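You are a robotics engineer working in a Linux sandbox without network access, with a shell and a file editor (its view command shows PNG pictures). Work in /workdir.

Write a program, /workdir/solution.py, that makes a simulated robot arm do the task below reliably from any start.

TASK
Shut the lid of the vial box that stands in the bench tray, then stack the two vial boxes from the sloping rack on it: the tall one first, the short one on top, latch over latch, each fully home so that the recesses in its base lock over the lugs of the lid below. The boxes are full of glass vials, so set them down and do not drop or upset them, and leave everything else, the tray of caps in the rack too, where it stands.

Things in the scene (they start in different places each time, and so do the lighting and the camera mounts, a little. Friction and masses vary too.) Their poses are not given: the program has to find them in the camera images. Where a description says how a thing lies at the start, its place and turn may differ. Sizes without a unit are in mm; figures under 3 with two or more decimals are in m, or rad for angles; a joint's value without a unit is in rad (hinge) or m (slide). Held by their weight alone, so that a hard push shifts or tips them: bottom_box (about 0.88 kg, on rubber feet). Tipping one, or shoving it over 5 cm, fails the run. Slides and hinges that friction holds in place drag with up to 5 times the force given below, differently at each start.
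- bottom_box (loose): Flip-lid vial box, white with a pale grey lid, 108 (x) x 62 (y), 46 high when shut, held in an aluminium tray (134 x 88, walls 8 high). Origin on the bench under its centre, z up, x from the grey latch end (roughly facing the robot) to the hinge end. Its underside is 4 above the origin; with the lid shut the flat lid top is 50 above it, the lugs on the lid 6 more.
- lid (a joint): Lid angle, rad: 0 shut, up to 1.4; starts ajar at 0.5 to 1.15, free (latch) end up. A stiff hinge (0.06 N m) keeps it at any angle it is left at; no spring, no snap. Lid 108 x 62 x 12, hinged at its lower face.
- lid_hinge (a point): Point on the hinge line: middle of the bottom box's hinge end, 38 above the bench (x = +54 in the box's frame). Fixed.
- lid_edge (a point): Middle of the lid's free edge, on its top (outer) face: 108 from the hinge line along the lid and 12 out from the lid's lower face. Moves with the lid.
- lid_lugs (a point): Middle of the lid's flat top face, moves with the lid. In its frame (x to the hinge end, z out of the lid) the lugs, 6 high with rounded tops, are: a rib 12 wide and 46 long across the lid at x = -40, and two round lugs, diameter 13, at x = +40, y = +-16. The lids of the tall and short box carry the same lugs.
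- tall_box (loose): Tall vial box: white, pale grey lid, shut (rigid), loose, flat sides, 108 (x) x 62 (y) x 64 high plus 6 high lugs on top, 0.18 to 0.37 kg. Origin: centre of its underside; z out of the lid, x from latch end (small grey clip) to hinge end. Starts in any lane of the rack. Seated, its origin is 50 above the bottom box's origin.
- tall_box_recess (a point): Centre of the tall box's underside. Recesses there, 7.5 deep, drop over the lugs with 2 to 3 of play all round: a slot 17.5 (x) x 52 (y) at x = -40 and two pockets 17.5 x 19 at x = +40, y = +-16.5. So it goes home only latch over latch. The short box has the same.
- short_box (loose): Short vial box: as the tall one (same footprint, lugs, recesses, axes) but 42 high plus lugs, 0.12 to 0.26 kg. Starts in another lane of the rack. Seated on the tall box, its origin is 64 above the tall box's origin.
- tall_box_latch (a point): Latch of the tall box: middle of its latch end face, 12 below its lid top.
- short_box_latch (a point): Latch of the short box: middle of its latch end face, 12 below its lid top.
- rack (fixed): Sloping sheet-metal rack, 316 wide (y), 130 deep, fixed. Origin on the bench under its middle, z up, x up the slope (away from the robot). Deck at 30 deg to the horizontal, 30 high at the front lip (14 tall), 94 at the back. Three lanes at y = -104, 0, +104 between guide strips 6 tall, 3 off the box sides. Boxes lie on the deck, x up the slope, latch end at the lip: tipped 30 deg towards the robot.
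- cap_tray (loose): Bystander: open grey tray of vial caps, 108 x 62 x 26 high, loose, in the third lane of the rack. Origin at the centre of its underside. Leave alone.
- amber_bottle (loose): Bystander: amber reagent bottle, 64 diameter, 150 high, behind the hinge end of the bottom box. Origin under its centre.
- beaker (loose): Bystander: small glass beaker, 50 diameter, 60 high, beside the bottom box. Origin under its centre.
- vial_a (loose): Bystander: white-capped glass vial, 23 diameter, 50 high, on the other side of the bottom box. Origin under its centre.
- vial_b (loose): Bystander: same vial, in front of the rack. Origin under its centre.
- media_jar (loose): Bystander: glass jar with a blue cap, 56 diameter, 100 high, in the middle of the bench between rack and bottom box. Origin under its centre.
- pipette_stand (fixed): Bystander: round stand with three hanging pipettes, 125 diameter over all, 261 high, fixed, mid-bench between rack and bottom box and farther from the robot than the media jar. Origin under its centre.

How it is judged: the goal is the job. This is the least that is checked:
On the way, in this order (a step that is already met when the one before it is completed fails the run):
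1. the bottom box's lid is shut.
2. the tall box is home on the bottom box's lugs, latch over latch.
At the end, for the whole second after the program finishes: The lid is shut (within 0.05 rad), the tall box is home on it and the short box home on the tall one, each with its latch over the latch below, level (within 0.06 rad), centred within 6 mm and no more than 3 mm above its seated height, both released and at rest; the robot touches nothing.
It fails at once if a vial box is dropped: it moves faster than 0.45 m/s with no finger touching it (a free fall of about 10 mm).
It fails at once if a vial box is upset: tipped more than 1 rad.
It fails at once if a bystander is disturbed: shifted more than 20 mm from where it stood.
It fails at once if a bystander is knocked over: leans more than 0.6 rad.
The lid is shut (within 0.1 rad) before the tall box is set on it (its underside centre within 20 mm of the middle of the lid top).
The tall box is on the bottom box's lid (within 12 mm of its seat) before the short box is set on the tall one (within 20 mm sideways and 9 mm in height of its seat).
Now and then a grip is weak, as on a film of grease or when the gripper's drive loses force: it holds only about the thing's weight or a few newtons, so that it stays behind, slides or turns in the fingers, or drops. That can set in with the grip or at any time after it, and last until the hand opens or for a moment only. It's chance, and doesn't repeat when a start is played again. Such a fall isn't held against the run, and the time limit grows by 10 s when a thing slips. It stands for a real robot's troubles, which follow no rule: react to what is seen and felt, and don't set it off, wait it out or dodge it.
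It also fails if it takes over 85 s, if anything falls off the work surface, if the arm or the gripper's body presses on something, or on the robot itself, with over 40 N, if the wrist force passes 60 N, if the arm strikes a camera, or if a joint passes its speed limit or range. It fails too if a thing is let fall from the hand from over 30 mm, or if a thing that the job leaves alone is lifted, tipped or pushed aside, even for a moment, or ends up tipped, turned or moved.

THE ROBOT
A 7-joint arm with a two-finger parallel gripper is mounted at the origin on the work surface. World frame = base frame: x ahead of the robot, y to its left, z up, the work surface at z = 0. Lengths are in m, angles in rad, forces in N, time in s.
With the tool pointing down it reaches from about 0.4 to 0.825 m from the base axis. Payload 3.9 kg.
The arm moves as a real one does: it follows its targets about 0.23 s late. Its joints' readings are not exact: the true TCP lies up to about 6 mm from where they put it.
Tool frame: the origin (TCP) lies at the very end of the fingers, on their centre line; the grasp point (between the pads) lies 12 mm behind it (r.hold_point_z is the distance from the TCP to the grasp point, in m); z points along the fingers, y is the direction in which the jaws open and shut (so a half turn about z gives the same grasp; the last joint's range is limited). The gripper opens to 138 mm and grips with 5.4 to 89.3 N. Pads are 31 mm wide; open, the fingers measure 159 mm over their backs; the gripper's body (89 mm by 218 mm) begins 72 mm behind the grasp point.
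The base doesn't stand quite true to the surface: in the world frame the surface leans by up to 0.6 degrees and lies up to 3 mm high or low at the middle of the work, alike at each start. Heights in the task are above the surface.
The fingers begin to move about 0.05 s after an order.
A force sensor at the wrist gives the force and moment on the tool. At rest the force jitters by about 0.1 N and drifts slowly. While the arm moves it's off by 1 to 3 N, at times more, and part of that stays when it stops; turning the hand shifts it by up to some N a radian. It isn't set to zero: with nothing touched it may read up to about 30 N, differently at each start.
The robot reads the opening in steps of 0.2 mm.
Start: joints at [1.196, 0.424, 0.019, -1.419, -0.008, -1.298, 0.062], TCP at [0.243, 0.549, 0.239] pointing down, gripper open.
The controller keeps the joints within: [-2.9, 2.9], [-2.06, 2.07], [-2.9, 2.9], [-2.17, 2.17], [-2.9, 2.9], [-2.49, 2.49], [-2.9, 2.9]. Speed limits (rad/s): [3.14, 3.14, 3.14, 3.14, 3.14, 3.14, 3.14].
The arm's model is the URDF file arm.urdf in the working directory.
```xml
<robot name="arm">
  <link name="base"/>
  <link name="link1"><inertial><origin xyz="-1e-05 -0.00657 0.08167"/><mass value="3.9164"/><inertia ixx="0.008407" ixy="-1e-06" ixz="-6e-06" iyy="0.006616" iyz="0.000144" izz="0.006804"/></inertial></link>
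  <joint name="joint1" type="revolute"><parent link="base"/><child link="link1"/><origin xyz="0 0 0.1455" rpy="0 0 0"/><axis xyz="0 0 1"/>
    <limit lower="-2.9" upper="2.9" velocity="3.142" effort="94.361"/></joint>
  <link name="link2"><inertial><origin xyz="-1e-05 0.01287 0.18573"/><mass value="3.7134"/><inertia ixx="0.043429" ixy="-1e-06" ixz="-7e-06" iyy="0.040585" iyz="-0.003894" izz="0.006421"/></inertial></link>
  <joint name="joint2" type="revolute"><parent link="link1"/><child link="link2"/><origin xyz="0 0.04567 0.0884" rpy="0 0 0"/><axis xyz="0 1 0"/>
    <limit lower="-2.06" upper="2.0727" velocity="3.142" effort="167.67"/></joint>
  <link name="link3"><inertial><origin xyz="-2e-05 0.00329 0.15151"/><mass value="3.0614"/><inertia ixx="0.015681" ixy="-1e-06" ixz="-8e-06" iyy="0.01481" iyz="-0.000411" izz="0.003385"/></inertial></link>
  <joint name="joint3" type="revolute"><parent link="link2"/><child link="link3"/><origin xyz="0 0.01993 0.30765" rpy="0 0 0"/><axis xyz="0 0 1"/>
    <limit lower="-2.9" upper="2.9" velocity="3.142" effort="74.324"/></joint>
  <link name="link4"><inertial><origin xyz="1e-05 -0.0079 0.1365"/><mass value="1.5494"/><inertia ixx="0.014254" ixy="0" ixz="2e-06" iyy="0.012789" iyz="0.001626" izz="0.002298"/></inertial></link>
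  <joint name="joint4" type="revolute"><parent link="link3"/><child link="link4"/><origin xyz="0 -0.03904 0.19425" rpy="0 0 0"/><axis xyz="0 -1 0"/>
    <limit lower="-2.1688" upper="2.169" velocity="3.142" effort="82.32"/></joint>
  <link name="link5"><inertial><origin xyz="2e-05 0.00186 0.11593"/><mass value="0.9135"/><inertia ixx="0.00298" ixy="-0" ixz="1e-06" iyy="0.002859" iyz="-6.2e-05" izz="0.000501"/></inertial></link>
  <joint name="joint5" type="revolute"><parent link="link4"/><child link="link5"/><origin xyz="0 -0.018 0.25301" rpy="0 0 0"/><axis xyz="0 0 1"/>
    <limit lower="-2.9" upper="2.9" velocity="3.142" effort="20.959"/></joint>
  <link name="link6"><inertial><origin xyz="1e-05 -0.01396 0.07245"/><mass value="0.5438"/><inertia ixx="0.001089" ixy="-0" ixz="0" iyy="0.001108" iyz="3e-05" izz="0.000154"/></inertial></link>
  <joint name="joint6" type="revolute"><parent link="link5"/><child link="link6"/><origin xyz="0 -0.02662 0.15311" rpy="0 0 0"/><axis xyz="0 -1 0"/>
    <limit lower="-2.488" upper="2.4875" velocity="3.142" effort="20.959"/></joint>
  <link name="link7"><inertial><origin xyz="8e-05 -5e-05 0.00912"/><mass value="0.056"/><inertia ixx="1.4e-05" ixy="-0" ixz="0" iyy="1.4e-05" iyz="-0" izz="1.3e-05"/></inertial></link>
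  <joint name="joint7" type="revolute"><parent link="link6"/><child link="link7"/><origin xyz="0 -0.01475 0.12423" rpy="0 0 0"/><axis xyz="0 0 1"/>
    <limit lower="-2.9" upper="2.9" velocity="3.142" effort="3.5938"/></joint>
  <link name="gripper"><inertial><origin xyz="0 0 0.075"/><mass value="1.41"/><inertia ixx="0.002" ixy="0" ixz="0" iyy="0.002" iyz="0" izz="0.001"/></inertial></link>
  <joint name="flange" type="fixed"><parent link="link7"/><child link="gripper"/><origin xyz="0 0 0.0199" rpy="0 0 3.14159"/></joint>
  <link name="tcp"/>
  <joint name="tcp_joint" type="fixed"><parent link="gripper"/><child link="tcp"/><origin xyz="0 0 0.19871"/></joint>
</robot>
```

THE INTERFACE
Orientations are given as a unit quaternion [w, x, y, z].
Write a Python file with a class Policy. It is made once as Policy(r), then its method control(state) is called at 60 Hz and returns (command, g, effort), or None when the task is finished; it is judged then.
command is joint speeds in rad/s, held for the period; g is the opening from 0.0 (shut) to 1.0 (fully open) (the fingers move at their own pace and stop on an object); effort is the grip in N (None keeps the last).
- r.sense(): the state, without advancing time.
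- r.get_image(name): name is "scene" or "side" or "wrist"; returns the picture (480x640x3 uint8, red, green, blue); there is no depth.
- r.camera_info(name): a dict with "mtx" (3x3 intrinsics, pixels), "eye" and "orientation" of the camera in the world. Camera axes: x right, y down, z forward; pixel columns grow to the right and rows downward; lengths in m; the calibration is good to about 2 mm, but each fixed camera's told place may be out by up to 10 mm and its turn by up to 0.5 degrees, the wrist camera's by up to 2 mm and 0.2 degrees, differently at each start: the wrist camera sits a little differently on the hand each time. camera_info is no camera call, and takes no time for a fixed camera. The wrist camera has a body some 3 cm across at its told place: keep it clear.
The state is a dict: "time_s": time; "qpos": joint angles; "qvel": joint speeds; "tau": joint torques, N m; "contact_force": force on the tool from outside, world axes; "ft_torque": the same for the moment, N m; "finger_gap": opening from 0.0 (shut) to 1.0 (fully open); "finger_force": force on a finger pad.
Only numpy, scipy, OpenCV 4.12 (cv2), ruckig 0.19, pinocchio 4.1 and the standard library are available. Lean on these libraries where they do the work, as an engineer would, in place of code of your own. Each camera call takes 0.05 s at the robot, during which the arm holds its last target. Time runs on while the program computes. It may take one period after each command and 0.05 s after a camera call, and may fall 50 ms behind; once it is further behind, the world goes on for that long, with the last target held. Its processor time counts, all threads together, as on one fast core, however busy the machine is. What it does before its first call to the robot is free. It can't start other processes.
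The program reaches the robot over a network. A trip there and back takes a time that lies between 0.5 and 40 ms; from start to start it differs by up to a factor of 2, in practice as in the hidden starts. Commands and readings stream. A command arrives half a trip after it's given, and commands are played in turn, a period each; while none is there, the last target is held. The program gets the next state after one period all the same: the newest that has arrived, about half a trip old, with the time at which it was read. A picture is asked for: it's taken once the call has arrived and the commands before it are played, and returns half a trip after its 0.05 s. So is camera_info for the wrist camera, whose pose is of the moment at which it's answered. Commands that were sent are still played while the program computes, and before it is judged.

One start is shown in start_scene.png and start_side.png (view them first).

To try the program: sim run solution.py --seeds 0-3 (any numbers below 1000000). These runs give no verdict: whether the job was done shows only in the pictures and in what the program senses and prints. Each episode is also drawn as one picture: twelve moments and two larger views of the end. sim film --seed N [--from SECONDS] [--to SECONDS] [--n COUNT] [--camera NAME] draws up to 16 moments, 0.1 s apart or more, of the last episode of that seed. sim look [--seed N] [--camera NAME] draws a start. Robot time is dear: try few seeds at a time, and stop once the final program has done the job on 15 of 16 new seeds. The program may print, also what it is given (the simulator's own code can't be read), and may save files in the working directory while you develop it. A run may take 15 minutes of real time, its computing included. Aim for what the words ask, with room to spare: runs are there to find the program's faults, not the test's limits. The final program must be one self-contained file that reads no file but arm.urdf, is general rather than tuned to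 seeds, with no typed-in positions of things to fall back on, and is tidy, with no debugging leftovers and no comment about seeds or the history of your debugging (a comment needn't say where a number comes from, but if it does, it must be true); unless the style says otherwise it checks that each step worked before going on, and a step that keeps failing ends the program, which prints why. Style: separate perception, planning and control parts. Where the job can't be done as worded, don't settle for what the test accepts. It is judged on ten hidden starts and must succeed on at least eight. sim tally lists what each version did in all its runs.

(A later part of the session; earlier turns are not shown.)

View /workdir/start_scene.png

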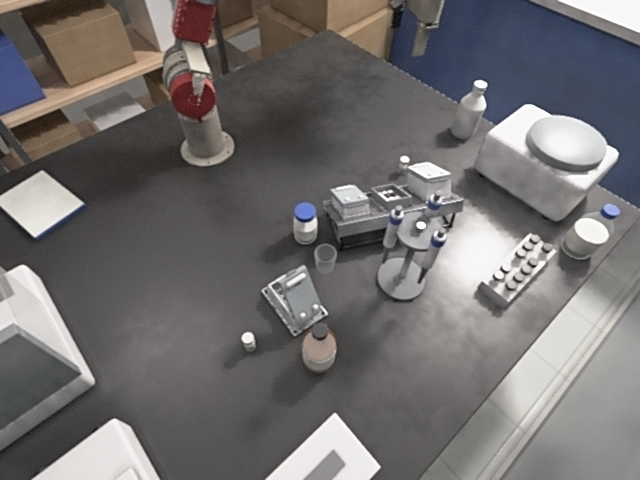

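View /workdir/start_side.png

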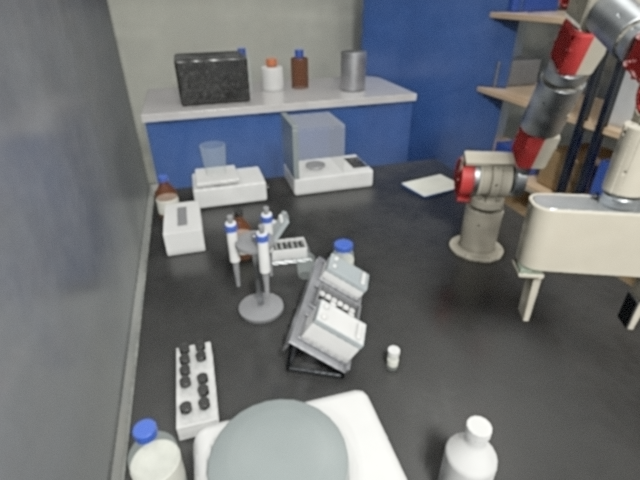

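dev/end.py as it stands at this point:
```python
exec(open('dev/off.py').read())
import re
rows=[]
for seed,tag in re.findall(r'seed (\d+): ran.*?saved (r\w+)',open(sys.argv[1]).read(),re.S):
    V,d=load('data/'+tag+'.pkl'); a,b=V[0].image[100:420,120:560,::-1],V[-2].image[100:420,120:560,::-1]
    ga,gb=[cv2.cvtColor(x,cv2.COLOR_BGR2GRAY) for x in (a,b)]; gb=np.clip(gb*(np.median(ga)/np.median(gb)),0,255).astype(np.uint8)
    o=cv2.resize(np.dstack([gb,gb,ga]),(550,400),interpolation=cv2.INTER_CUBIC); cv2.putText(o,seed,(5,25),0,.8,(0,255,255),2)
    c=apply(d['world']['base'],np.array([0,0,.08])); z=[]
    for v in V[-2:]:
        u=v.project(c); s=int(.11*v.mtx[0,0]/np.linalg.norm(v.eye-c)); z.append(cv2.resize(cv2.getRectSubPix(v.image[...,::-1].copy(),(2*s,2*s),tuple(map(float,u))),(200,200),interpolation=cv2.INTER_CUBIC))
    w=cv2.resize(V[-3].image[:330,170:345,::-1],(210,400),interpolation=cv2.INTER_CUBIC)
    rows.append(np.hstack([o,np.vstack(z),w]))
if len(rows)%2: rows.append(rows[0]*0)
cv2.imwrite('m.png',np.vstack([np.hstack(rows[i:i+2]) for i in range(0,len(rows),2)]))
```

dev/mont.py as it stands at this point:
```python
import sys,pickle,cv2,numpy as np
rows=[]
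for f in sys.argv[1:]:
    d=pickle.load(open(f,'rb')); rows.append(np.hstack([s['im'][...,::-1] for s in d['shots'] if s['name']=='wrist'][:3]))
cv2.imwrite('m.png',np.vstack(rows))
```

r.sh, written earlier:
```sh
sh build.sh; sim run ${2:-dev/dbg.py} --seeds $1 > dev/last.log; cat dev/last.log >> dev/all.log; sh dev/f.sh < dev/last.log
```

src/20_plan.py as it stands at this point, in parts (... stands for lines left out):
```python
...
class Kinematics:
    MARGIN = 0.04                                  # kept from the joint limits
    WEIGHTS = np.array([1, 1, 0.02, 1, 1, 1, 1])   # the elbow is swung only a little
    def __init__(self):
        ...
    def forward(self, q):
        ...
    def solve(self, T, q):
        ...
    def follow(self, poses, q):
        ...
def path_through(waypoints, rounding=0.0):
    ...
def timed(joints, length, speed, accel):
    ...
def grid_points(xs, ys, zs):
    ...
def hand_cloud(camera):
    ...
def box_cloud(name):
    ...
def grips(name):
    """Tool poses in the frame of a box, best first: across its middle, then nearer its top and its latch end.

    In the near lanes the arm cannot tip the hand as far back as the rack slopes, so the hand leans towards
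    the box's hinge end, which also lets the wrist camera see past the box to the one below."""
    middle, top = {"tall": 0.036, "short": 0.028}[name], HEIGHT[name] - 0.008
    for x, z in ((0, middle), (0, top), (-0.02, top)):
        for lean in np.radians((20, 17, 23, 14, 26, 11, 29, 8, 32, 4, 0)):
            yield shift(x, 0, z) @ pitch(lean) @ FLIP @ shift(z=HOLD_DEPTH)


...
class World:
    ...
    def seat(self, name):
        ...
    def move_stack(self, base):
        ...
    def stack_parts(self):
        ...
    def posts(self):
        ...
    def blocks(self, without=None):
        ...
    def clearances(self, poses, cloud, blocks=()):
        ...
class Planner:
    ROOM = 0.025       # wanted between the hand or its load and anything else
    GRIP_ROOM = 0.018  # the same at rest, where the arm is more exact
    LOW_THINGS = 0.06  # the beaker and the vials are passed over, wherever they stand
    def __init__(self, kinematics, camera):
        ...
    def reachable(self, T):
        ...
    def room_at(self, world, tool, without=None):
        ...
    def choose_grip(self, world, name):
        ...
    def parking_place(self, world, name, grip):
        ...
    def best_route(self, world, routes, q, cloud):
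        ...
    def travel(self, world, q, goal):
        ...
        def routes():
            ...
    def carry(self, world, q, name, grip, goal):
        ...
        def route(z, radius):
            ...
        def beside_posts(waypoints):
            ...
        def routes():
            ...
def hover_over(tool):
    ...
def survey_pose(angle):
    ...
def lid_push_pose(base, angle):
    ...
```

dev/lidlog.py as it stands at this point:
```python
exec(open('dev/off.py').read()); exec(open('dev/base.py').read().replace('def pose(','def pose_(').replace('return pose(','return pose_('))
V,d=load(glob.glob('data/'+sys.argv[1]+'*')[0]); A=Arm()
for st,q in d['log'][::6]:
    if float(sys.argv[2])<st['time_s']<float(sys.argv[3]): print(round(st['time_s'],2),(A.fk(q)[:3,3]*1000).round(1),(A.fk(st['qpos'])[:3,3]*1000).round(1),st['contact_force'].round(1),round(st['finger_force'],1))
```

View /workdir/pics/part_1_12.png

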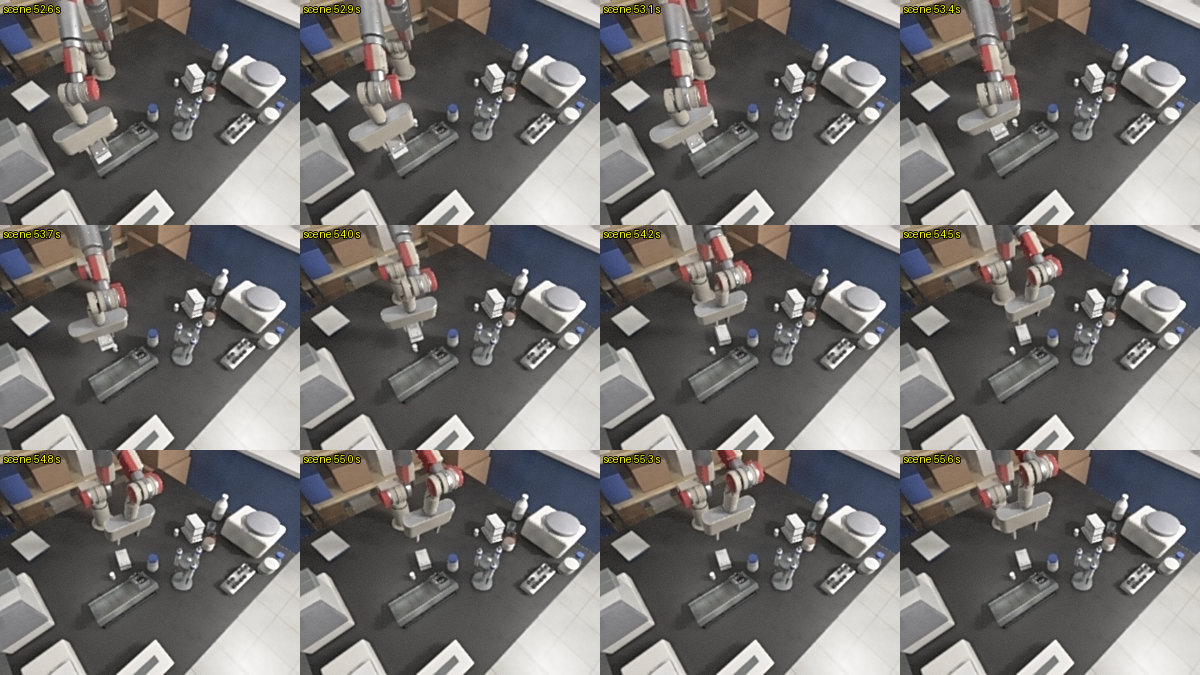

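```bash
cd /workdir; sed -i 's/8, 32, 4, 0))/8, 32, 4, 36, 0, 40))/' src/20_plan.py; cat > dev/g.sh <<'E'
grep -v 'stay [01]\.[0-9] [01]\.[6-90][0-9]* 0.[7-9]\|slip [01]\.\|route\|press True\|holding\|surveyed\|lid is shut\|centred Fit(support=0.[89]\|grip 0 '
E
sh dev/r.sh 11-18 | sh dev/g.sh; python3 dev/end.py dev/last.log; grep peaks dev/last.log
```

View /workdir/m.png

```text
seed 11: ran (47.07 s, 1.41 s of it while the program computed)
    rack Fit(support=0.718, count=385, merit=279.717) {'tall': 0.0, 'short': -0.104, 'caps': 0.104} [(321, True), (321, True), (234, False)]
    bottom Fit(support=0.720, count=310, merit=242.988) [212.  72.  42.  24.  37.  28.  87.  35.]
        lid [(array([-0.0268]), 0.67, 33), (array([-0.0268]), 0.67, 33)] dz 0.000
        home? [-0.0235 -0.0078  0.4158] [-0.0042  0.0024 -0.0026]
        home? [-0.192   0.1069  0.4305] [-0.007   0.0085 -0.0056]
     29.6 s  the tall box is home
        box 3 Fit(support=0.889, count=209, merit=187.774)
        centred Fit(support=0.781, count=86, merit=66.196) 1.0
        home? [-0.2956 -0.0172  0.2665] [-0.0007  0.001   0.0007]
        home? [-0.964   0.456  -0.5177] [0.0023 0.0047 0.0011]
     45.6 s  the short box is home
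    saved r19585_32282
seed 12: ran (58.46 s, 1.73 s of it while the program computed)
    rack Fit(support=0.708, count=433, merit=297.187) {'tall': 0.0, 'short': -0.104, 'caps': 0.104} [(342, True), (342, True), (267, False)]
    bottom Fit(support=0.931, count=300, merit=223.774) [166.  32.  48.   6.  15.  31.  47.  38.]
        lid [(array([-0.0179]), 0.67, 34), (array([-0.0179]), 0.67, 34)] dz 0.001
    WEAK 45.0 20.6917 33.724
        stay 2.1 1.0 0.69
        box 5 Fit(support=0.915, count=130, merit=106.628)
        slip 3.2 0.061 88.999
     25.0 s  tall box: the grip is too weak to carry it
        stay 0.3 0.77 0.66
        stay 0.0 0.81 0.67
        home? [-0.0418 -0.3042  0.5143] [-0.0009  0.0045 -0.0088]
        home? [-0.5688  0.4438  0.3158] [ 0.0007  0.0112 -0.0138]
     39.2 s  the tall box is home
        home? [-0.459   0.5772  0.0773] [-0.      0.0006 -0.0042]
        home? [-0.5517  0.7672 -0.3573] [-0.0014 -0.0043 -0.0059]
     56.9 s  the short box is home
    saved r19599_32286
seed 13: ran (49.0 s, 1.35 s of it while the program computed)
    rack Fit(support=0.621, count=419, merit=298.866) {'tall': 0.0, 'short': 0.104, 'caps': -0.104} [(389, True), (387, True), (298, False)]
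    bottom Fit(support=0.644, count=230, merit=191.558) [185.  74.  80.  38.  64.  35.  53.  57.]
        lid [(array([-0.0144]), 0.65, 36), (array([-0.0144]), 0.65, 36)] dz 0.000
        home? [ 0.107  -0.3279  0.3319] [-0.0019  0.0028 -0.0065]
        home? [-0.106  -0.1997  0.7363] [-0.0085  0.0107 -0.0112]
     31.3 s  the tall box is home
        home? [ 0.1678  0.0838 -0.5963] [ 0.001  -0.0001  0.0011]
        home? [ 0.1342  0.1383 -0.6812] [0.0043 0.0028 0.0025]
     47.5 s  the short box is home
    saved r19586_32288
seed 14: ran (45.13 s, 0.73 s of it while the program computed)
    rack Fit(support=0.737, count=440, merit=307.644) {'tall': 0.104, 'short': 0.0, 'caps': -0.104} [(349, True), (349, True), (274, False)]
    bottom Fit(support=0.811, count=375, merit=290.733) [232.  68.  29. 118.  65.  75.  35.  10.]
        lid [(array([-0.0076]), 0.94, 47), (array([-0.0076]), 0.94, 47)] dz -0.000
        home? [ 0.1082 -0.0149  0.9887] [ 0.      0.0014 -0.0015]
        home? [-0.7922  0.672   1.2668] [ 0.0071  0.0183 -0.0034]
     27.9 s  the tall box is home
        home? [ 0.1557 -0.0795  0.2672] [-0.0008 -0.0003 -0.0005]
        home? [ 0.3139 -0.1197  0.0121] [-0.0069 -0.0139 -0.0016]
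     43.7 s  the short box is home
    saved r19581_32287
seed 15: ran (47.63 s, 1.89 s of it while the program computed)
    rack Fit(support=0.659, count=378, merit=286.778) {'tall': 0.0, 'short': 0.104, 'caps': -0.104} [(331, True), (331, True), (255, False)]
    bottom Fit(support=0.877, count=486, merit=396.703) [243. 142.  78. 103.  36.  80.  46.  10.]
        lid [(array([-0.0171]), 0.91, 35), (array([-0.0171]), 0.91, 35)] dz 0.000
        stay 0.2 0.81 0.63
        home? [ 0.1556 -0.1061  1.2298] [-0.0028  0.0005 -0.0048]
        home? [-1.5215  0.7177  0.666 ] [ 0.0043  0.023  -0.0014]
     30.1 s  the tall box is home
        home? [-0.0101  0.21    1.4861] [-0.0046 -0.0008 -0.0062]
        home? [-0.2873  0.4354  0.3803] [-0.0062 -0.0094 -0.0015]
     46.2 s  the short box is home
    saved r19690_3130
seed 16: ran (47.04 s, 1.92 s of it while the program computed)
    rack Fit(support=0.638, count=401, merit=283.114) {'tall': -0.104, 'short': 0.104, 'caps': 0.0} [(342, True), (342, True), (225, False)]
    bottom Fit(support=0.858, count=401, merit=308.184) [244.  94.  35.   2.  14.  51.  43. 106.]
        lid [(array([-0.0051]), 0.92, 46), (array([-0.0051]), 0.92, 46)] dz 0.000
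        home? [-0.2754  0.4323  0.9114] [0.0002 0.0016 0.0001]
        home? [-0.2322  0.629   1.5321] [ 0.0012  0.0095 -0.002 ]
     30.6 s  the tall box is home
        home? [-0.0616  0.0157 -0.3909] [0.0012 0.0003 0.0038]
        home? [-0.0774 -0.1969 -0.1761] [-0.0006 -0.0035  0.0056]
     45.6 s  the short box is home
    saved r19683_3422
seed 17: stopped at 85.00 s: out of time (85.0 s, 3.58 s of it while the program computed)
    rack Fit(support=0.679, count=286, merit=214.851) {'tall': 0.0, 'short': -0.104, 'caps': 0.104} [(247, True), (247, True), (174, False)]
    bottom Fit(support=0.770, count=332, merit=259.732) [206.  92. 117. 114.  63.  39.  57.  70.]
        lid [(array([-0.0244]), 0.73, 34), (array([-0.0244]), 0.73, 34)] dz 0.001
      grip 35 0.022
        centred Fit(support=1.0, count=57, merit=52.150) 0.0
        box 5 Fit(support=0.970, count=66, merit=61.465)
        box 5 Fit(support=0.880, count=59, merit=46.985)
        box 5 Fit(support=0.859, count=61, merit=48.134)
        box 5 Fit(support=0.576, count=120, merit=84.304)
        slip 31.8 0.062 44.981
        home? [ 14.9153  -0.2268 -13.2245] [-0.0028 -0.2572 -0.0039]
     31.0 s  the tall box did not go home; lifting it again
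        stay 0.2 0.96 0.44
        box 5 Fit(support=0.514, count=107, merit=79.172)
        slip 2.4 0.062 44.977
        stay 0.1 1.0 0.42
        box 5 Fit(support=0.394, count=82, merit=62.409)
     40.5 s  tall box: it turned in the fingers and was put down for a new grip
      grip 35 0.022
        box 5 Fit(support=0.768, count=113, merit=90.683)
     49.1 s  tall box: the grip is too weak to carry it
      grip 35 0.022
        box 5 Fit(support=0.982, count=57, merit=45.841)
        box 5 Fit(support=0.656, count=90, merit=64.292)
        slip 9.2 0.062 44.994
        box 5 Fit(support=0.669, count=93, merit=64.794)
        box 5 Fit(support=0.570, count=93, merit=65.709)
        home? [0.011  0.0281 0.5694] [-0.0005  0.0008 -0.0017]
        home? [-1.8531  0.3989 -0.7964] [-0.0035  0.0319  0.0034]
     60.9 s  the tall box is home
      TIGHT grip 0.007
        centred Fit(support=0.751, count=100, merit=83.243) 0.846
     80.2 s  short box: it turned in the fingers and was put down for a new grip
      grip 35 0.019
        centred Fit(support=1.0, count=57, merit=55.182) 0.0
    saved r19744_3493
        stay 0.0 0.0 1.0
        box 5 Fit(support=1.0, count=62, merit=58.392)
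seed 18: ran (33.52 s, 1.47 s of it while the program computed)
    rack Fit(support=0.626, count=272, merit=205.947) {'tall': 0.0, 'short': 0.104, 'caps': -0.104} [(201, False), (242, True), (239, True)]
    bottom Fit(support=0.896, count=380, merit=293.413) [224.  65.  15.  38.   9.  41.   8.  42.]
        lid [(array([-0.0175]), 0.86, 38), (array([-0.0175]), 0.86, 38)] dz 0.001
        stay 0.1 0.73 0.69
        home? [ 0.014  -0.3219  1.4178] [-0.0024  0.0005 -0.0052]
        home? [-0.6871  0.05    0.814 ] [ 0.0007  0.0142 -0.0059]
     32.1 s  the tall box is home
      TIGHT grip -inf
     32.1 s  giving up: no grip on the short box is both within reach and clear of the things around
    saved r19677_4469
8 run
  peaks (forces smoothed over 0.04 s; joint_speed as a share of its limit): {'wrist_N': 21.78, 'joint_speed': 0.49}
  peaks (forces smoothed over 0.04 s; joint_speed as a share of its limit): {'wrist_N': 18.59, 'joint_speed': 0.4}
  peaks (forces smoothed over 0.04 s; joint_speed as a share of its limit): {'wrist_N': 18.18, 'joint_speed': 0.44}
  peaks (forces smoothed over 0.04 s; joint_speed as a share of its limit): {'wrist_N': 18.49, 'joint_speed': 0.45}
  peaks (forces smoothed over 0.04 s; joint_speed as a share of its limit): {'wrist_N': 15.66, 'joint_speed': 0.39}
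  peaks (forces smoothed over 0.04 s; joint_speed as a share of its limit): {'wrist_N': 19.52, 'joint_speed': 0.38}
  peaks (forces smoothed over 0.04 s; joint_speed as a share of its limit): {'wrist_N': 15.81, 'joint_speed': 0.49}
  peaks (forces smoothed over 0.04 s; joint_speed as a share of its limit): {'wrist_N': 15.97, 'joint_speed': 0.41}
```

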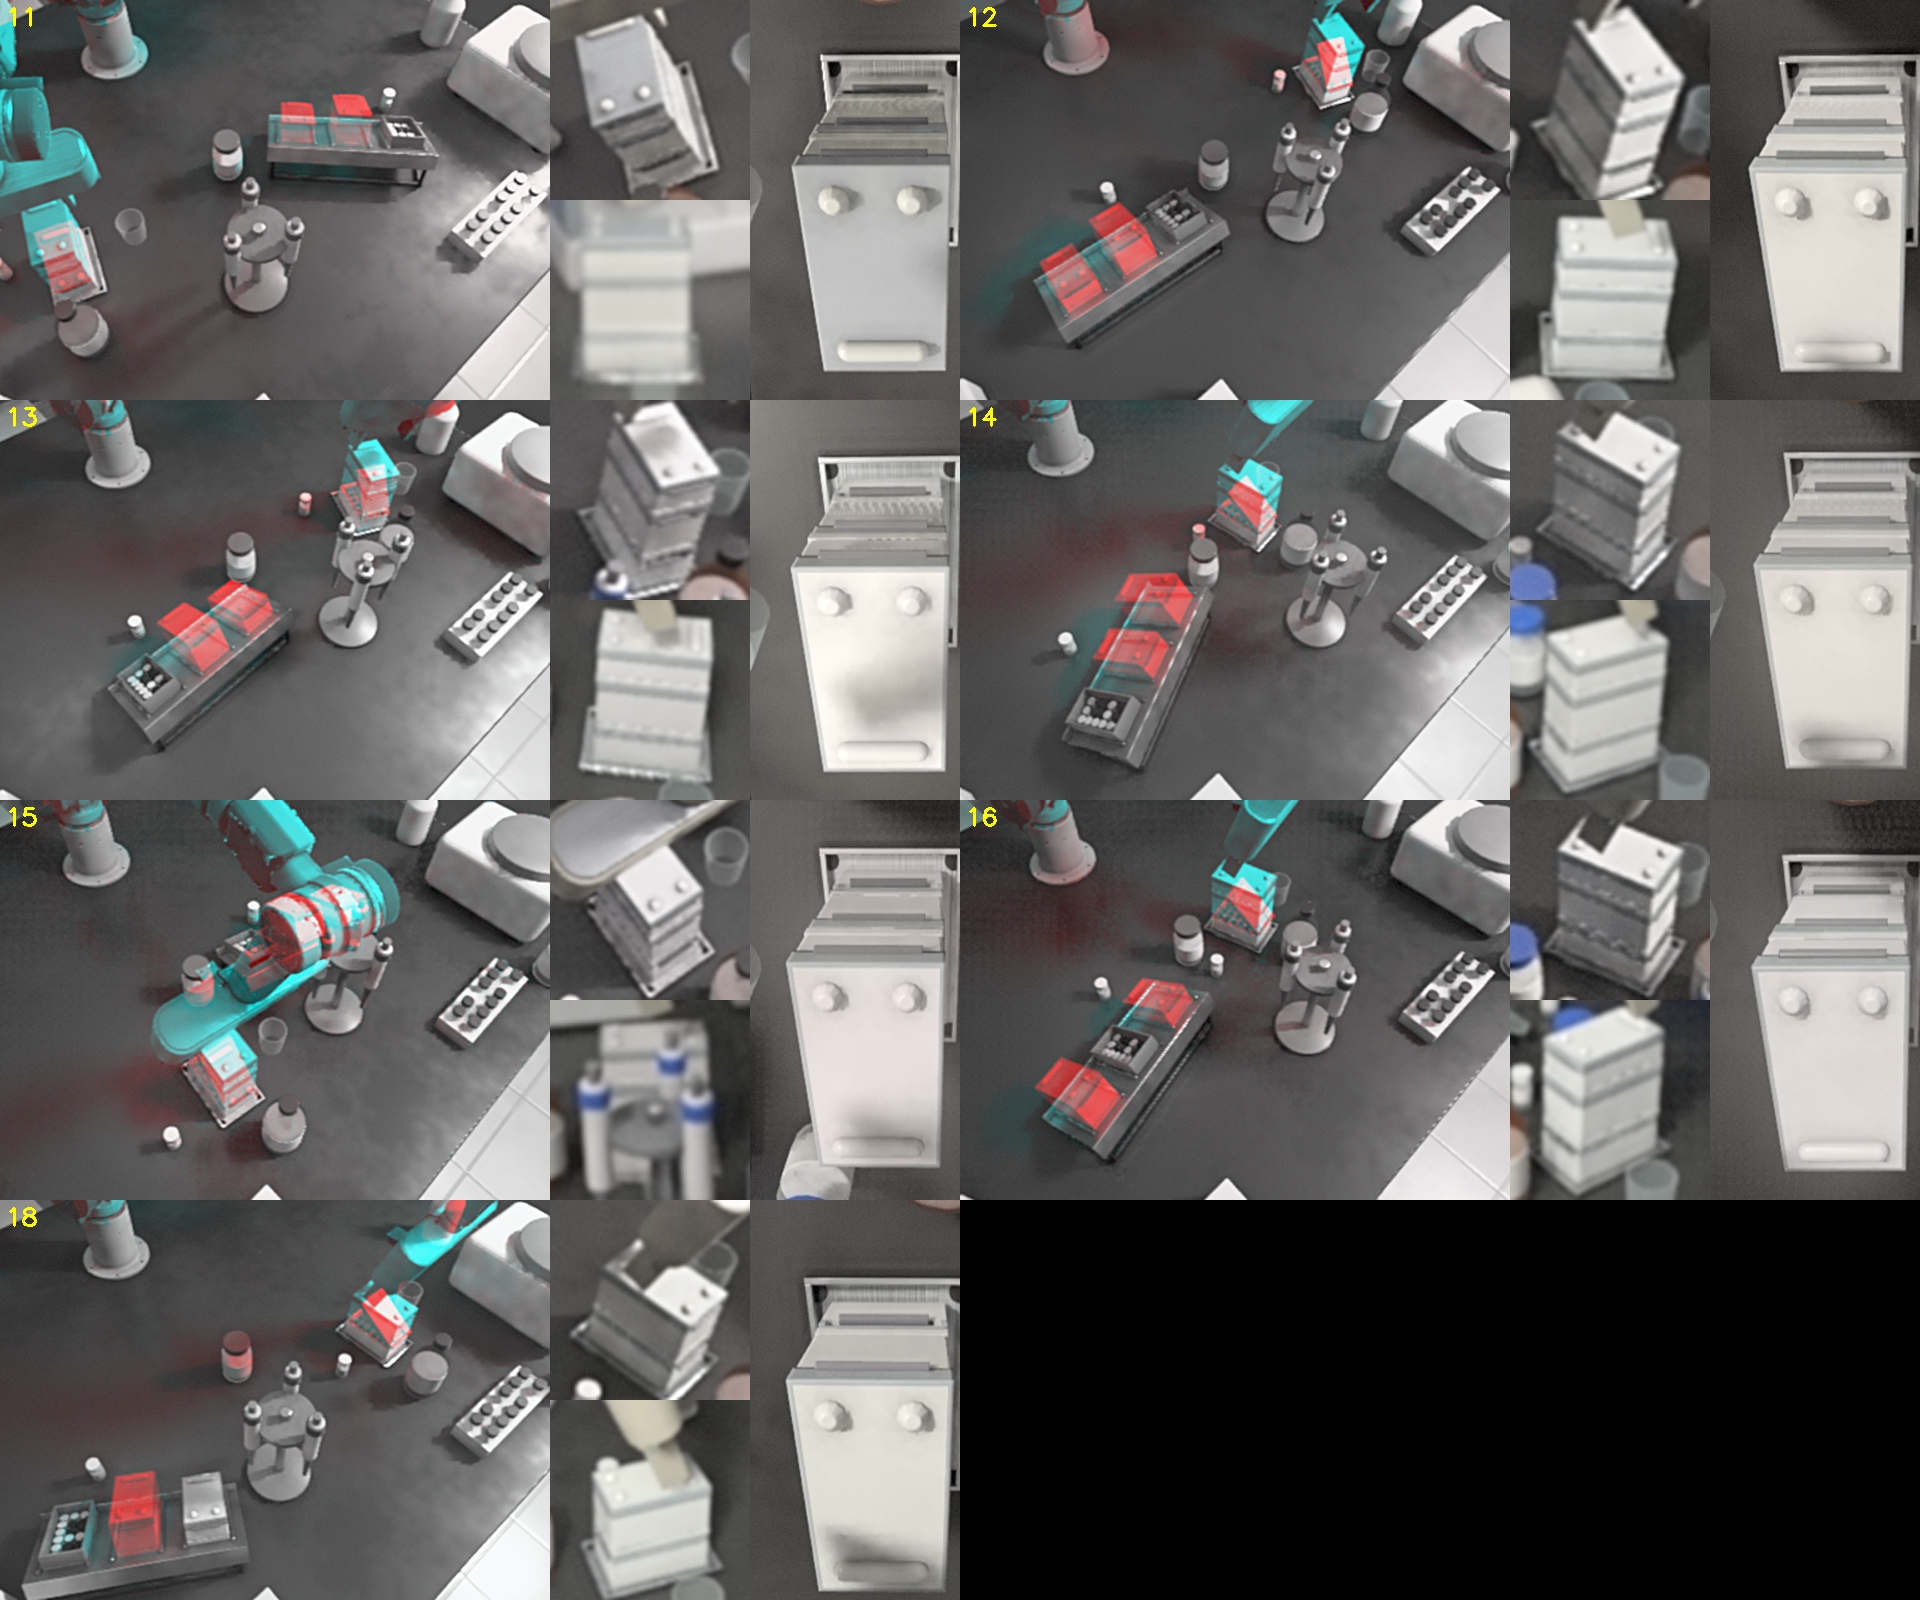

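```bash
cd /workdir; grep -h ' base \[' dev/last.log; cat > dev/t12.py <<'E'
exec(open('dev/off.py').read()); exec(open('src/20_plan.py').read())
P=print
for tag,name in (('r19744','tall'),('r19744','short'),('r19677','short')):
    V,d=load(glob.glob('data/'+tag+'*')[0]); w=World(**d['world']); pl=Planner(Kinematics(),d['mount'])
    print=lambda *a:None
    r,l=find_rack(V[1:4]); w.boxes={n:lane_pose(r,y) for n,y in l.items()}
    if name=='short': w.boxes['tall']=w.seat('tall')
    P(tag,name,'stand',w.stand,'jar',w.jar,'bottle',w.bottle,'box',w.boxes[name][:3,3],'rackyaw',heading(r),'rel stand',apply(inverse(w.base),np.r_[w.stand,0]))
    for g in list(grips(name))[:13]:
        o=[]
        for T in (w.boxes[name],w.seat(name)):
            ps=np.array([T@g,hover_over(T@g)]); o+=[w.clearances(ps,pl.hand).round(3),w.clearances(ps,pl.hand,w.blocks(name)).round(3),[pl.reachable(x) for x in ps]]
        P(round(np.degrees(np.arctan2(-g[0,2],-g[2,2]))),*o)
E
python3 dev/t12.py;  python3 dev/mont.py data/r19744* data/r19677*
```

View /workdir/m.png

```text
        base [ 0.415  -0.3398 -0.0047] -0.28557348403766347 rack [ 0.5511  0.2108 -0.0088] rel stand [0.1545 0.2901 0.0047] rel bottle [ 0.1318 -0.0053  0.0047]
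        base [ 0.4499  0.3864 -0.0041] -0.3008194911160869 rack [ 0.5472 -0.2095 -0.0057] rel stand [ 0.2838 -0.2223  0.0041] rel bottle [0.1406 0.0264 0.0041]
        base [ 0.4853  0.3421 -0.008 ] -0.39372809107641354 rack [ 0.5633 -0.1582 -0.0045] rel stand [ 0.2569 -0.15    0.008 ] rel bottle [0.1407 0.0021 0.008 ]
        base [ 0.4492  0.1778 -0.0055] 0.1810342583492573 rack [ 0.5786 -0.1938 -0.0037] rel stand [ 0.2453 -0.1087  0.0055] rel bottle [ 0.1363 -0.0044  0.0055]
        base [ 0.6166 -0.1468 -0.0071] -0.11497718360915438 rack [ 0.5079  0.1624 -0.0033] rel stand [0.0037 0.2589 0.0071] rel bottle [0.137  0.0287 0.0071]
        base [ 0.44    0.1652 -0.0043] 0.28897667171634606 rack [ 0.5441 -0.2018 -0.0061] rel stand [ 0.2202 -0.1543  0.0043] rel bottle [ 0.1359 -0.0062  0.0043]
        base [ 0.6003 -0.2923 -0.0057] 0.09327965732408813 rack [ 0.569   0.2871 -0.0056] rel stand [0.1004 0.1637 0.0057] rel bottle [ 0.1361 -0.0023  0.0057]
        base [ 0.5627  0.2827 -0.0056] 0.06528922427343638 rack [ 0.6127 -0.3194 -0.0072] rel stand [ 0.0691 -0.358   0.0056] rel bottle [ 0.1357 -0.0296  0.0056]
r19744 tall stand [ 0.685 -0.12 ] jar [ 0.405 -0.025] bottle [ 0.736 -0.282] box [0.5595 0.2872 0.0509] rackyaw -0.01328271656826907 rel stand [0.1018 0.1624 0.0059]
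20 [0.185 0.187] [0.016 0.045] [True, True] [-0.009 -0.004] [-0.009 -0.004] [True, True]
17 [0.183 0.185] [0.016 0.046] [True, True] [-0.008 -0.002] [-0.008 -0.002] [True, True]
23 [0.188 0.189] [0.016 0.045] [True, True] [-0.009 -0.005] [-0.009 -0.005] [True, True]
14 [0.181 0.183] [0.016 0.046] [True, True] [-0.007  0.   ] [-0.007  0.   ] [True, True]
26 [0.191 0.192] [0.016 0.044] [True, True] [-0.009 -0.007] [-0.009 -0.007] [True, True]
11 [0.18  0.182] [0.016 0.047] [True, True] [-0.004  0.003] [-0.004  0.003] [True, True]
29 [0.194 0.194] [0.016 0.044] [True, True] [-0.009 -0.008] [-0.009 -0.008] [True, True]
8 [0.179 0.181] [0.016 0.048] [True, True] [0.    0.006] [0.    0.006] [True, True]
32 [0.196 0.196] [0.016 0.043] [True, True] [-0.008 -0.008] [-0.008 -0.008] [True, True]
4 [0.178 0.18 ] [0.016 0.049] [True, True] [0.007 0.01 ] [0.007 0.01 ] [True, True]
36 [0.198 0.198] [0.016 0.043] [True, True] [-0.009 -0.009] [-0.009 -0.009] [True, True]
0 [0.177 0.179] [0.016 0.05 ] [True, True] [0.015 0.015] [0.015 0.015] [True, True]
40 [0.2 0.2] [0.016 0.043] [True, True] [-0.009 -0.009] [-0.009 -0.009] [True, True]
r19744 short stand [ 0.685 -0.12 ] jar [ 0.405 -0.025] bottle [ 0.736 -0.282] box [0.5581 0.1832 0.0509] rackyaw -0.01328271656826907 rel stand [0.1018 0.1624 0.0059]
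20 [0.097 0.112] [0.011 0.076] [True, True] [-0.008  0.001] [-0.008  0.001] [True, True]
17 [0.095 0.109] [0.012 0.077] [True, True] [-0.006  0.005] [-0.006  0.005] [True, True]
23 [0.1   0.115] [0.011 0.076] [True, True] [-0.009  0.   ] [-0.009  0.   ] [True, True]
14 [0.092 0.106] [0.012 0.077] [True, True] [-0.002  0.008] [-0.002  0.008] [True, True]
26 [0.104 0.118] [0.01  0.075] [True, True] [-0.009 -0.001] [-0.009 -0.001] [True, True]
11 [0.09  0.103] [0.013 0.078] [True, True] [0.002 0.011] [0.002 0.011] [True, True]
29 [0.107 0.12 ] [0.01  0.075] [True, True] [-0.009 -0.002] [-0.009 -0.002] [True, True]
8 [0.086 0.099] [0.014 0.079] [True, True] [0.005 0.014] [0.005 0.014] [True, True]
32 [0.11  0.123] [0.009 0.074] [True, True] [-0.008 -0.003] [-0.008 -0.003] [True, True]
4 [0.079 0.094] [0.015 0.08 ] [False, True] [0.01  0.018] [0.01  0.018] [True, True]
36 [0.114 0.125] [0.009 0.074] [True, True] [-0.009 -0.004] [-0.009 -0.004] [True, True]
0 [0.077 0.091] [0.016 0.081] [False, False] [0.015 0.021] [0.015 0.021] [True, True]
40 [0.117 0.128] [0.009 0.073] [True, True] [-0.009 -0.005] [-0.009 -0.005] [True, True]
r19677 short stand [ 0.655 -0.07 ] jar [0.445 0.01 ] bottle [0.7   0.262] box [ 0.6564 -0.2245  0.0493] rackyaw -0.5230076063044119 rel stand [ 0.0676 -0.3571  0.0056]
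20 [-0.038 -0.037] [-0.038 -0.037] [True, True] [0.05  0.095] [0.011 0.086] [True, True]
17 [-0.038 -0.038] [-0.038 -0.038] [True, True] [0.053 0.094] [0.012 0.087] [True, True]
23 [-0.038 -0.036] [-0.038 -0.036] [True, True] [0.048 0.095] [0.011 0.086] [True, True]
14 [-0.038 -0.038] [-0.038 -0.038] [True, True] [0.056 0.094] [0.012 0.087] [True, True]
26 [-0.036 -0.034] [-0.036 -0.034] [True, True] [0.045 0.094] [0.01  0.085] [True, True]
11 [-0.038 -0.038] [-0.038 -0.038] [True, True] [0.059 0.093] [0.013 0.088] [True, True]
29 [-0.033 -0.032] [-0.033 -0.032] [True, True] [0.043 0.093] [0.01  0.085] [True, True]
8 [-0.038 -0.038] [-0.038 -0.038] [True, True] [0.063 0.092] [0.014 0.089] [True, True]
32 [-0.03 -0.03] [-0.03 -0.03] [True, True] [0.041 0.092] [0.009 0.084] [True, True]
4 [-0.038 -0.037] [-0.038 -0.037] [True, True] [0.067 0.091] [0.015 0.09 ] [True, True]
36 [-0.026 -0.026] [-0.026 -0.026] [True, True] [0.039 0.091] [0.009 0.084] [True, True]
0 [-0.038 -0.036] [-0.038 -0.036] [True, True] [0.072 0.09 ] [0.016 0.09 ] [True, True]
40 [-0.022 -0.022] [-0.022 -0.022] [True, True] [0.036 0.087] [0.009 0.084] [True, True]
```

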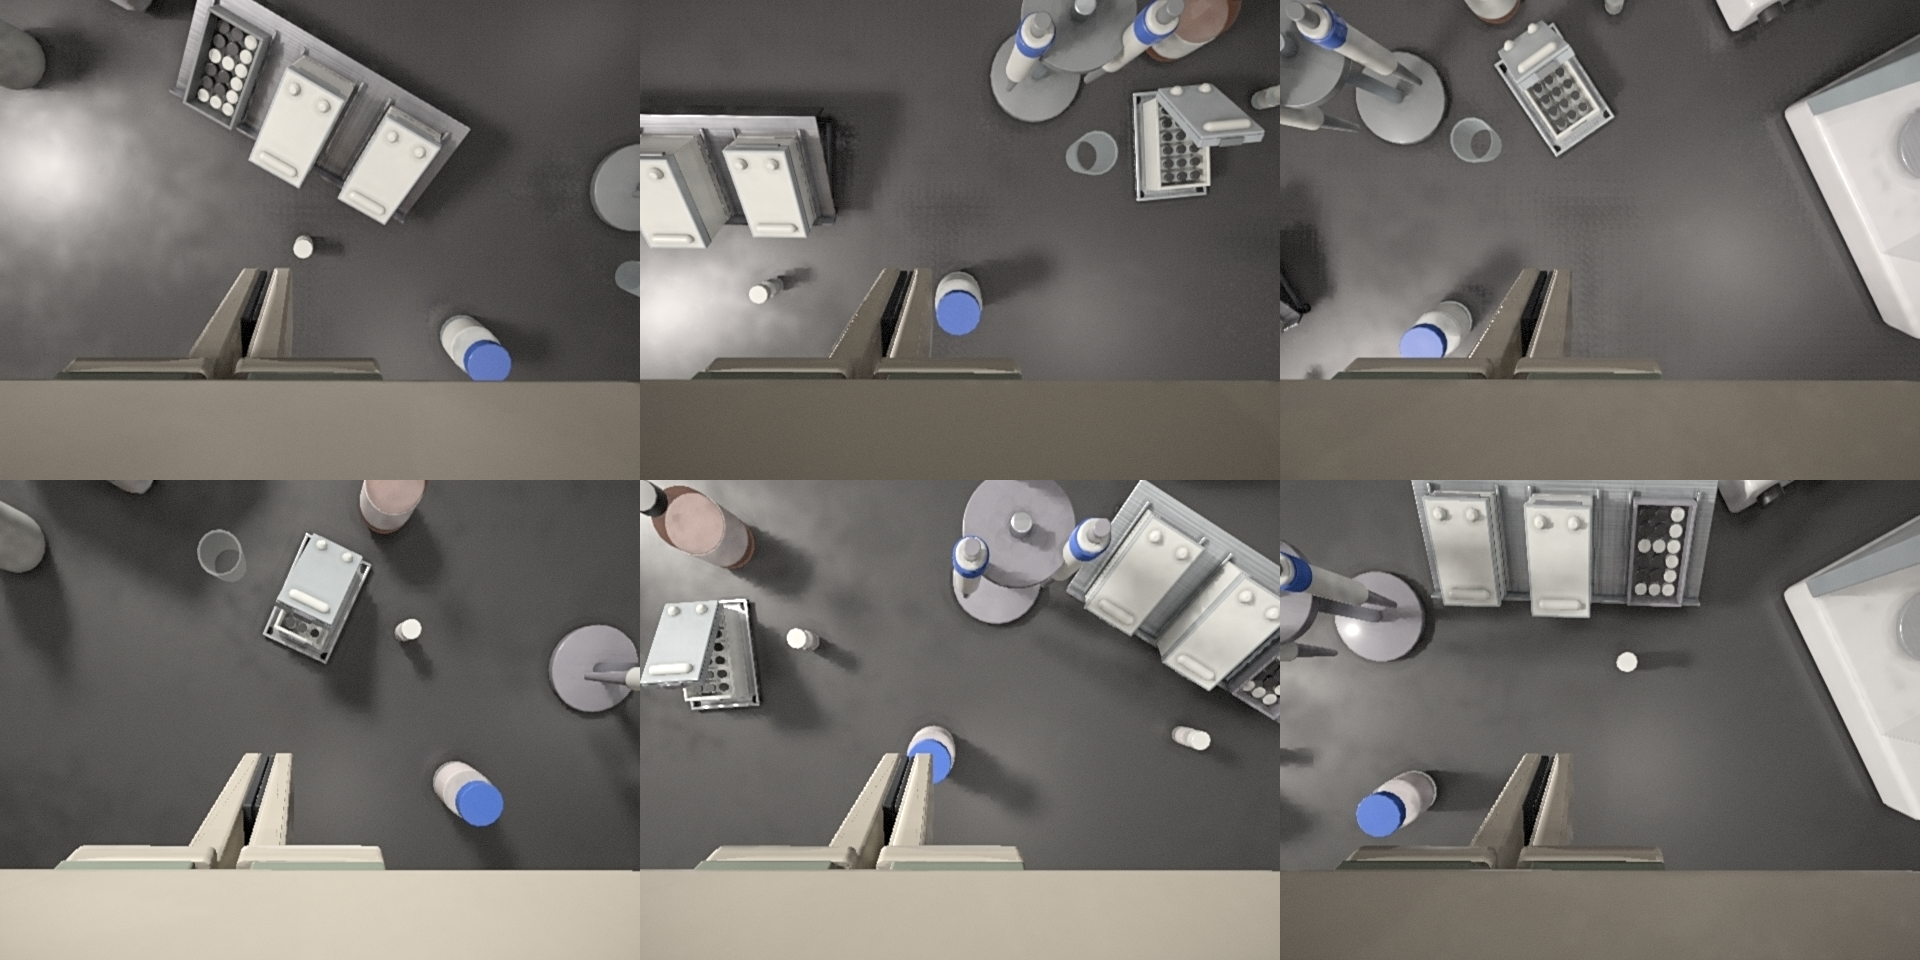

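```bash
cd /workdir; cat dev/base.py > dev/handpics.py; cat >> dev/handpics.py <<'E'
class Policy(Base):
    def run(s):
        s.q=np.array([1.196, 0.424, 0.019, -1.419, -0.008, -1.298, 0.062]); s.g=0.68
        eye=np.array(s.r.camera_info('scene')['eye']); p=np.array([0.58,-0.12,0.36]); a=np.arctan2(*(eye-p)[1::-1])
        for yaw,tilt in ((a,0),(a+np.pi/2,0),(a,0.7),(a,-0.6)):
            T=down(*p,yaw,tilt)
            if tilt>0: T[:3,3]+=[0.07,-0.05,0.1]
            if tilt<0: T[:3,3]+=[-0.08,0.06,0.0]
            yield from s.movej(s.arm.ik(T,s.q),1.3); yield from s.wait(0.6); s.shot('scene'); s.shots[-1]['tool']=s.arm.fk(s.st['qpos'])
        s.save('hand')
E
sim run dev/handpics.py --seeds 17; cat > dev/t13.py <<'E'
exec(open('dev/off.py').read())
V,d=load(glob.glob('data/hand*')[0]); ims=[]
for v,s in zip(V,d['shots']):
    im=cv2.resize(v.image[...,::-1],None,fx=2,fy=2,interpolation=cv2.INTER_CUBIC)
    for z,col in ((0,(0,255,0)),(-.084,(0,0,255)),(-.1987,(255,0,0))):
        w,l=(.0445,.109) if z else (.0155,.057)
        P=v.project(apply(s['tool'],np.array([[w,l,z],[w,-l,z],[-w,-l,z],[-w,l,z]])))*2+.5
        cv2.polylines(im,[P.astype(np.int32)],True,col,1,cv2.LINE_AA)
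    c=v.project(apply(s['tool'],np.array([0,0,-.12])))*2; ims.append(cv2.getRectSubPix(im,(800,700),tuple(map(float,c))))
cv2.imwrite('z.png',np.vstack([np.hstack(ims[:2]),np.hstack(ims[2:])]))
E
python3 dev/t13.py
```

View /workdir/z.png

```text
seed 17: ran (12.45 s)
  peaks (forces smoothed over 0.04 s; joint_speed as a share of its limit): {'wrist_N': 3.8, 'joint_speed': 0.42}
  printed:
    saved 0 13980
seed 17 drawn, picture: /workdir/pics/film_30_17.png
1 run
```

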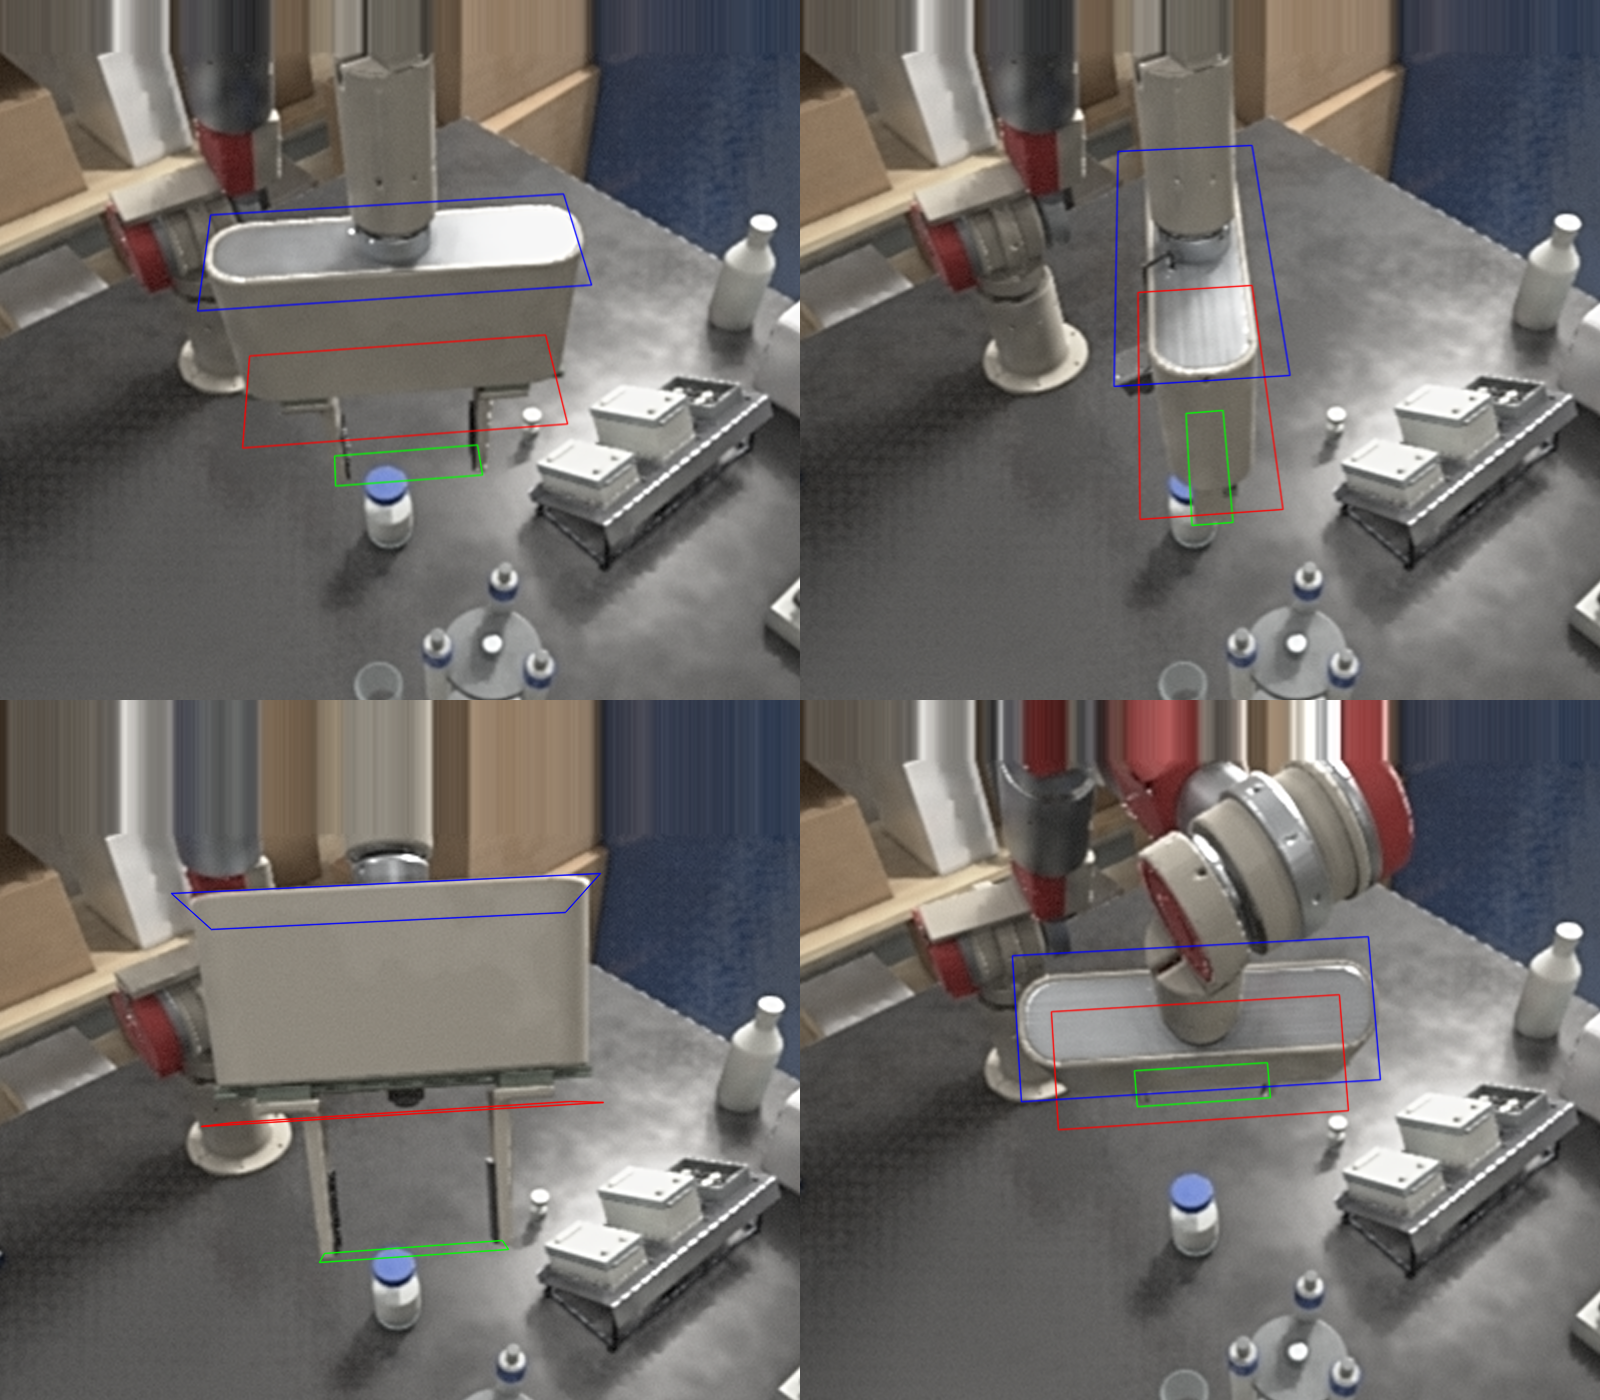

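```bash
cd /workdir; cat > dev/t14.py <<'E'
exec(open('dev/off.py').read())
P=print; print=lambda *a:None
def ring(r):
    pts,tg=circle(r,0,48); return Block((-.01,-.01,-.001),(.01,.01,0),[(p,t,(0,0,1),(0,0,1),(0,0,0)) for p,t in zip(pts,tg)])
from scipy.optimize import minimize
for f in sorted(glob.glob('data/r1[89]*'))[::2]:
    V,d=load(f); W=V[1:4]; s=find_stand(W)
    ft=fit_edges(W,lambda p:[(shift(p[0],p[1],p[2]),ring(p[3])),(shift(p[0],p[1],p[4]),ring(p[5]))],(*s,.004,.054,.186,.045),(.005,)*6,(5,3,2,2))
    M=[]
    for v in W:
        rgb=cv2.blur(v.image,(3,3)).astype(np.float32); M.append(cv2.GaussianBlur((rgb[...,2]>1.25*rgb[...,1]+5).astype(np.float32),(0,0),1.5))
    c=ft.params[:2]
    def sc(a,r,z,rr=.0105):
        pts=np.vstack([circle(rr,z,12)[0]+[c[0]+r*np.cos(a+k),c[1]+r*np.sin(a+k),0] for k in (0,2.094,4.189)])
        return sum((m[v.index(v.project(pts))]*v.free[v.index(v.project(pts))]).mean() for m,v in zip(M,W))
    b=max((sc(a,r,z),a,r,z) for a in np.arange(0,2.09,.05) for r in (.046,.049,.052,.055) for z in (.21,.217,.224,.231))
    P(f[5:11],(ft.params[:2]-s)*1000,ft.params[2:],round(ft.support,2),np.round(b,3))
E
python3 dev/t14.py
```

```text
r18343 [ 2.9717 -1.3699] [0.0016 0.055  0.1829 0.0436] 0.64 [0.186 0.4   0.049 0.224]
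r18364 [-0.1653 -0.5464] [0.0025 0.0549 0.1893 0.0436] 0.58 [0.173 2.    0.049 0.21 ]
r18487 [ 0.9429 -0.8431] [0.0024 0.0553 0.1853 0.0453] 0.68 [0.097 0.85  0.052 0.224]
r18869 [-0.4066 -1.6919] [0.0024 0.055  0.1879 0.044 ] 0.72 [0.118 0.65  0.046 0.217]
r19220 [ 0.9429 -0.8431] [0.0024 0.0553 0.1853 0.0453] 0.68 [0.097 0.85  0.052 0.224]
r19382 [ 1.4866 -0.3737] [0.0025 0.0551 0.1861 0.0446] 0.67 [0.583 1.5   0.049 0.224]
r19585 [-1.769  -0.9661] [0.001  0.0551 0.1925 0.0455] 0.54 [0.679 0.6   0.049 0.224]
r19599 [ 1.4866 -0.3737] [0.0025 0.0551 0.1861 0.0446] 0.67 [0.583 1.5   0.049 0.224]
r19683 [ 0.0062 -0.1391] [0.0029 0.0551 0.1865 0.0444] 0.75 [0.349 1.8   0.052 0.224]
r19744 [-0.6822  0.9166] [0.0008 0.0552 0.1846 0.0437] 0.71 [0.415 0.1   0.049 0.224]
```

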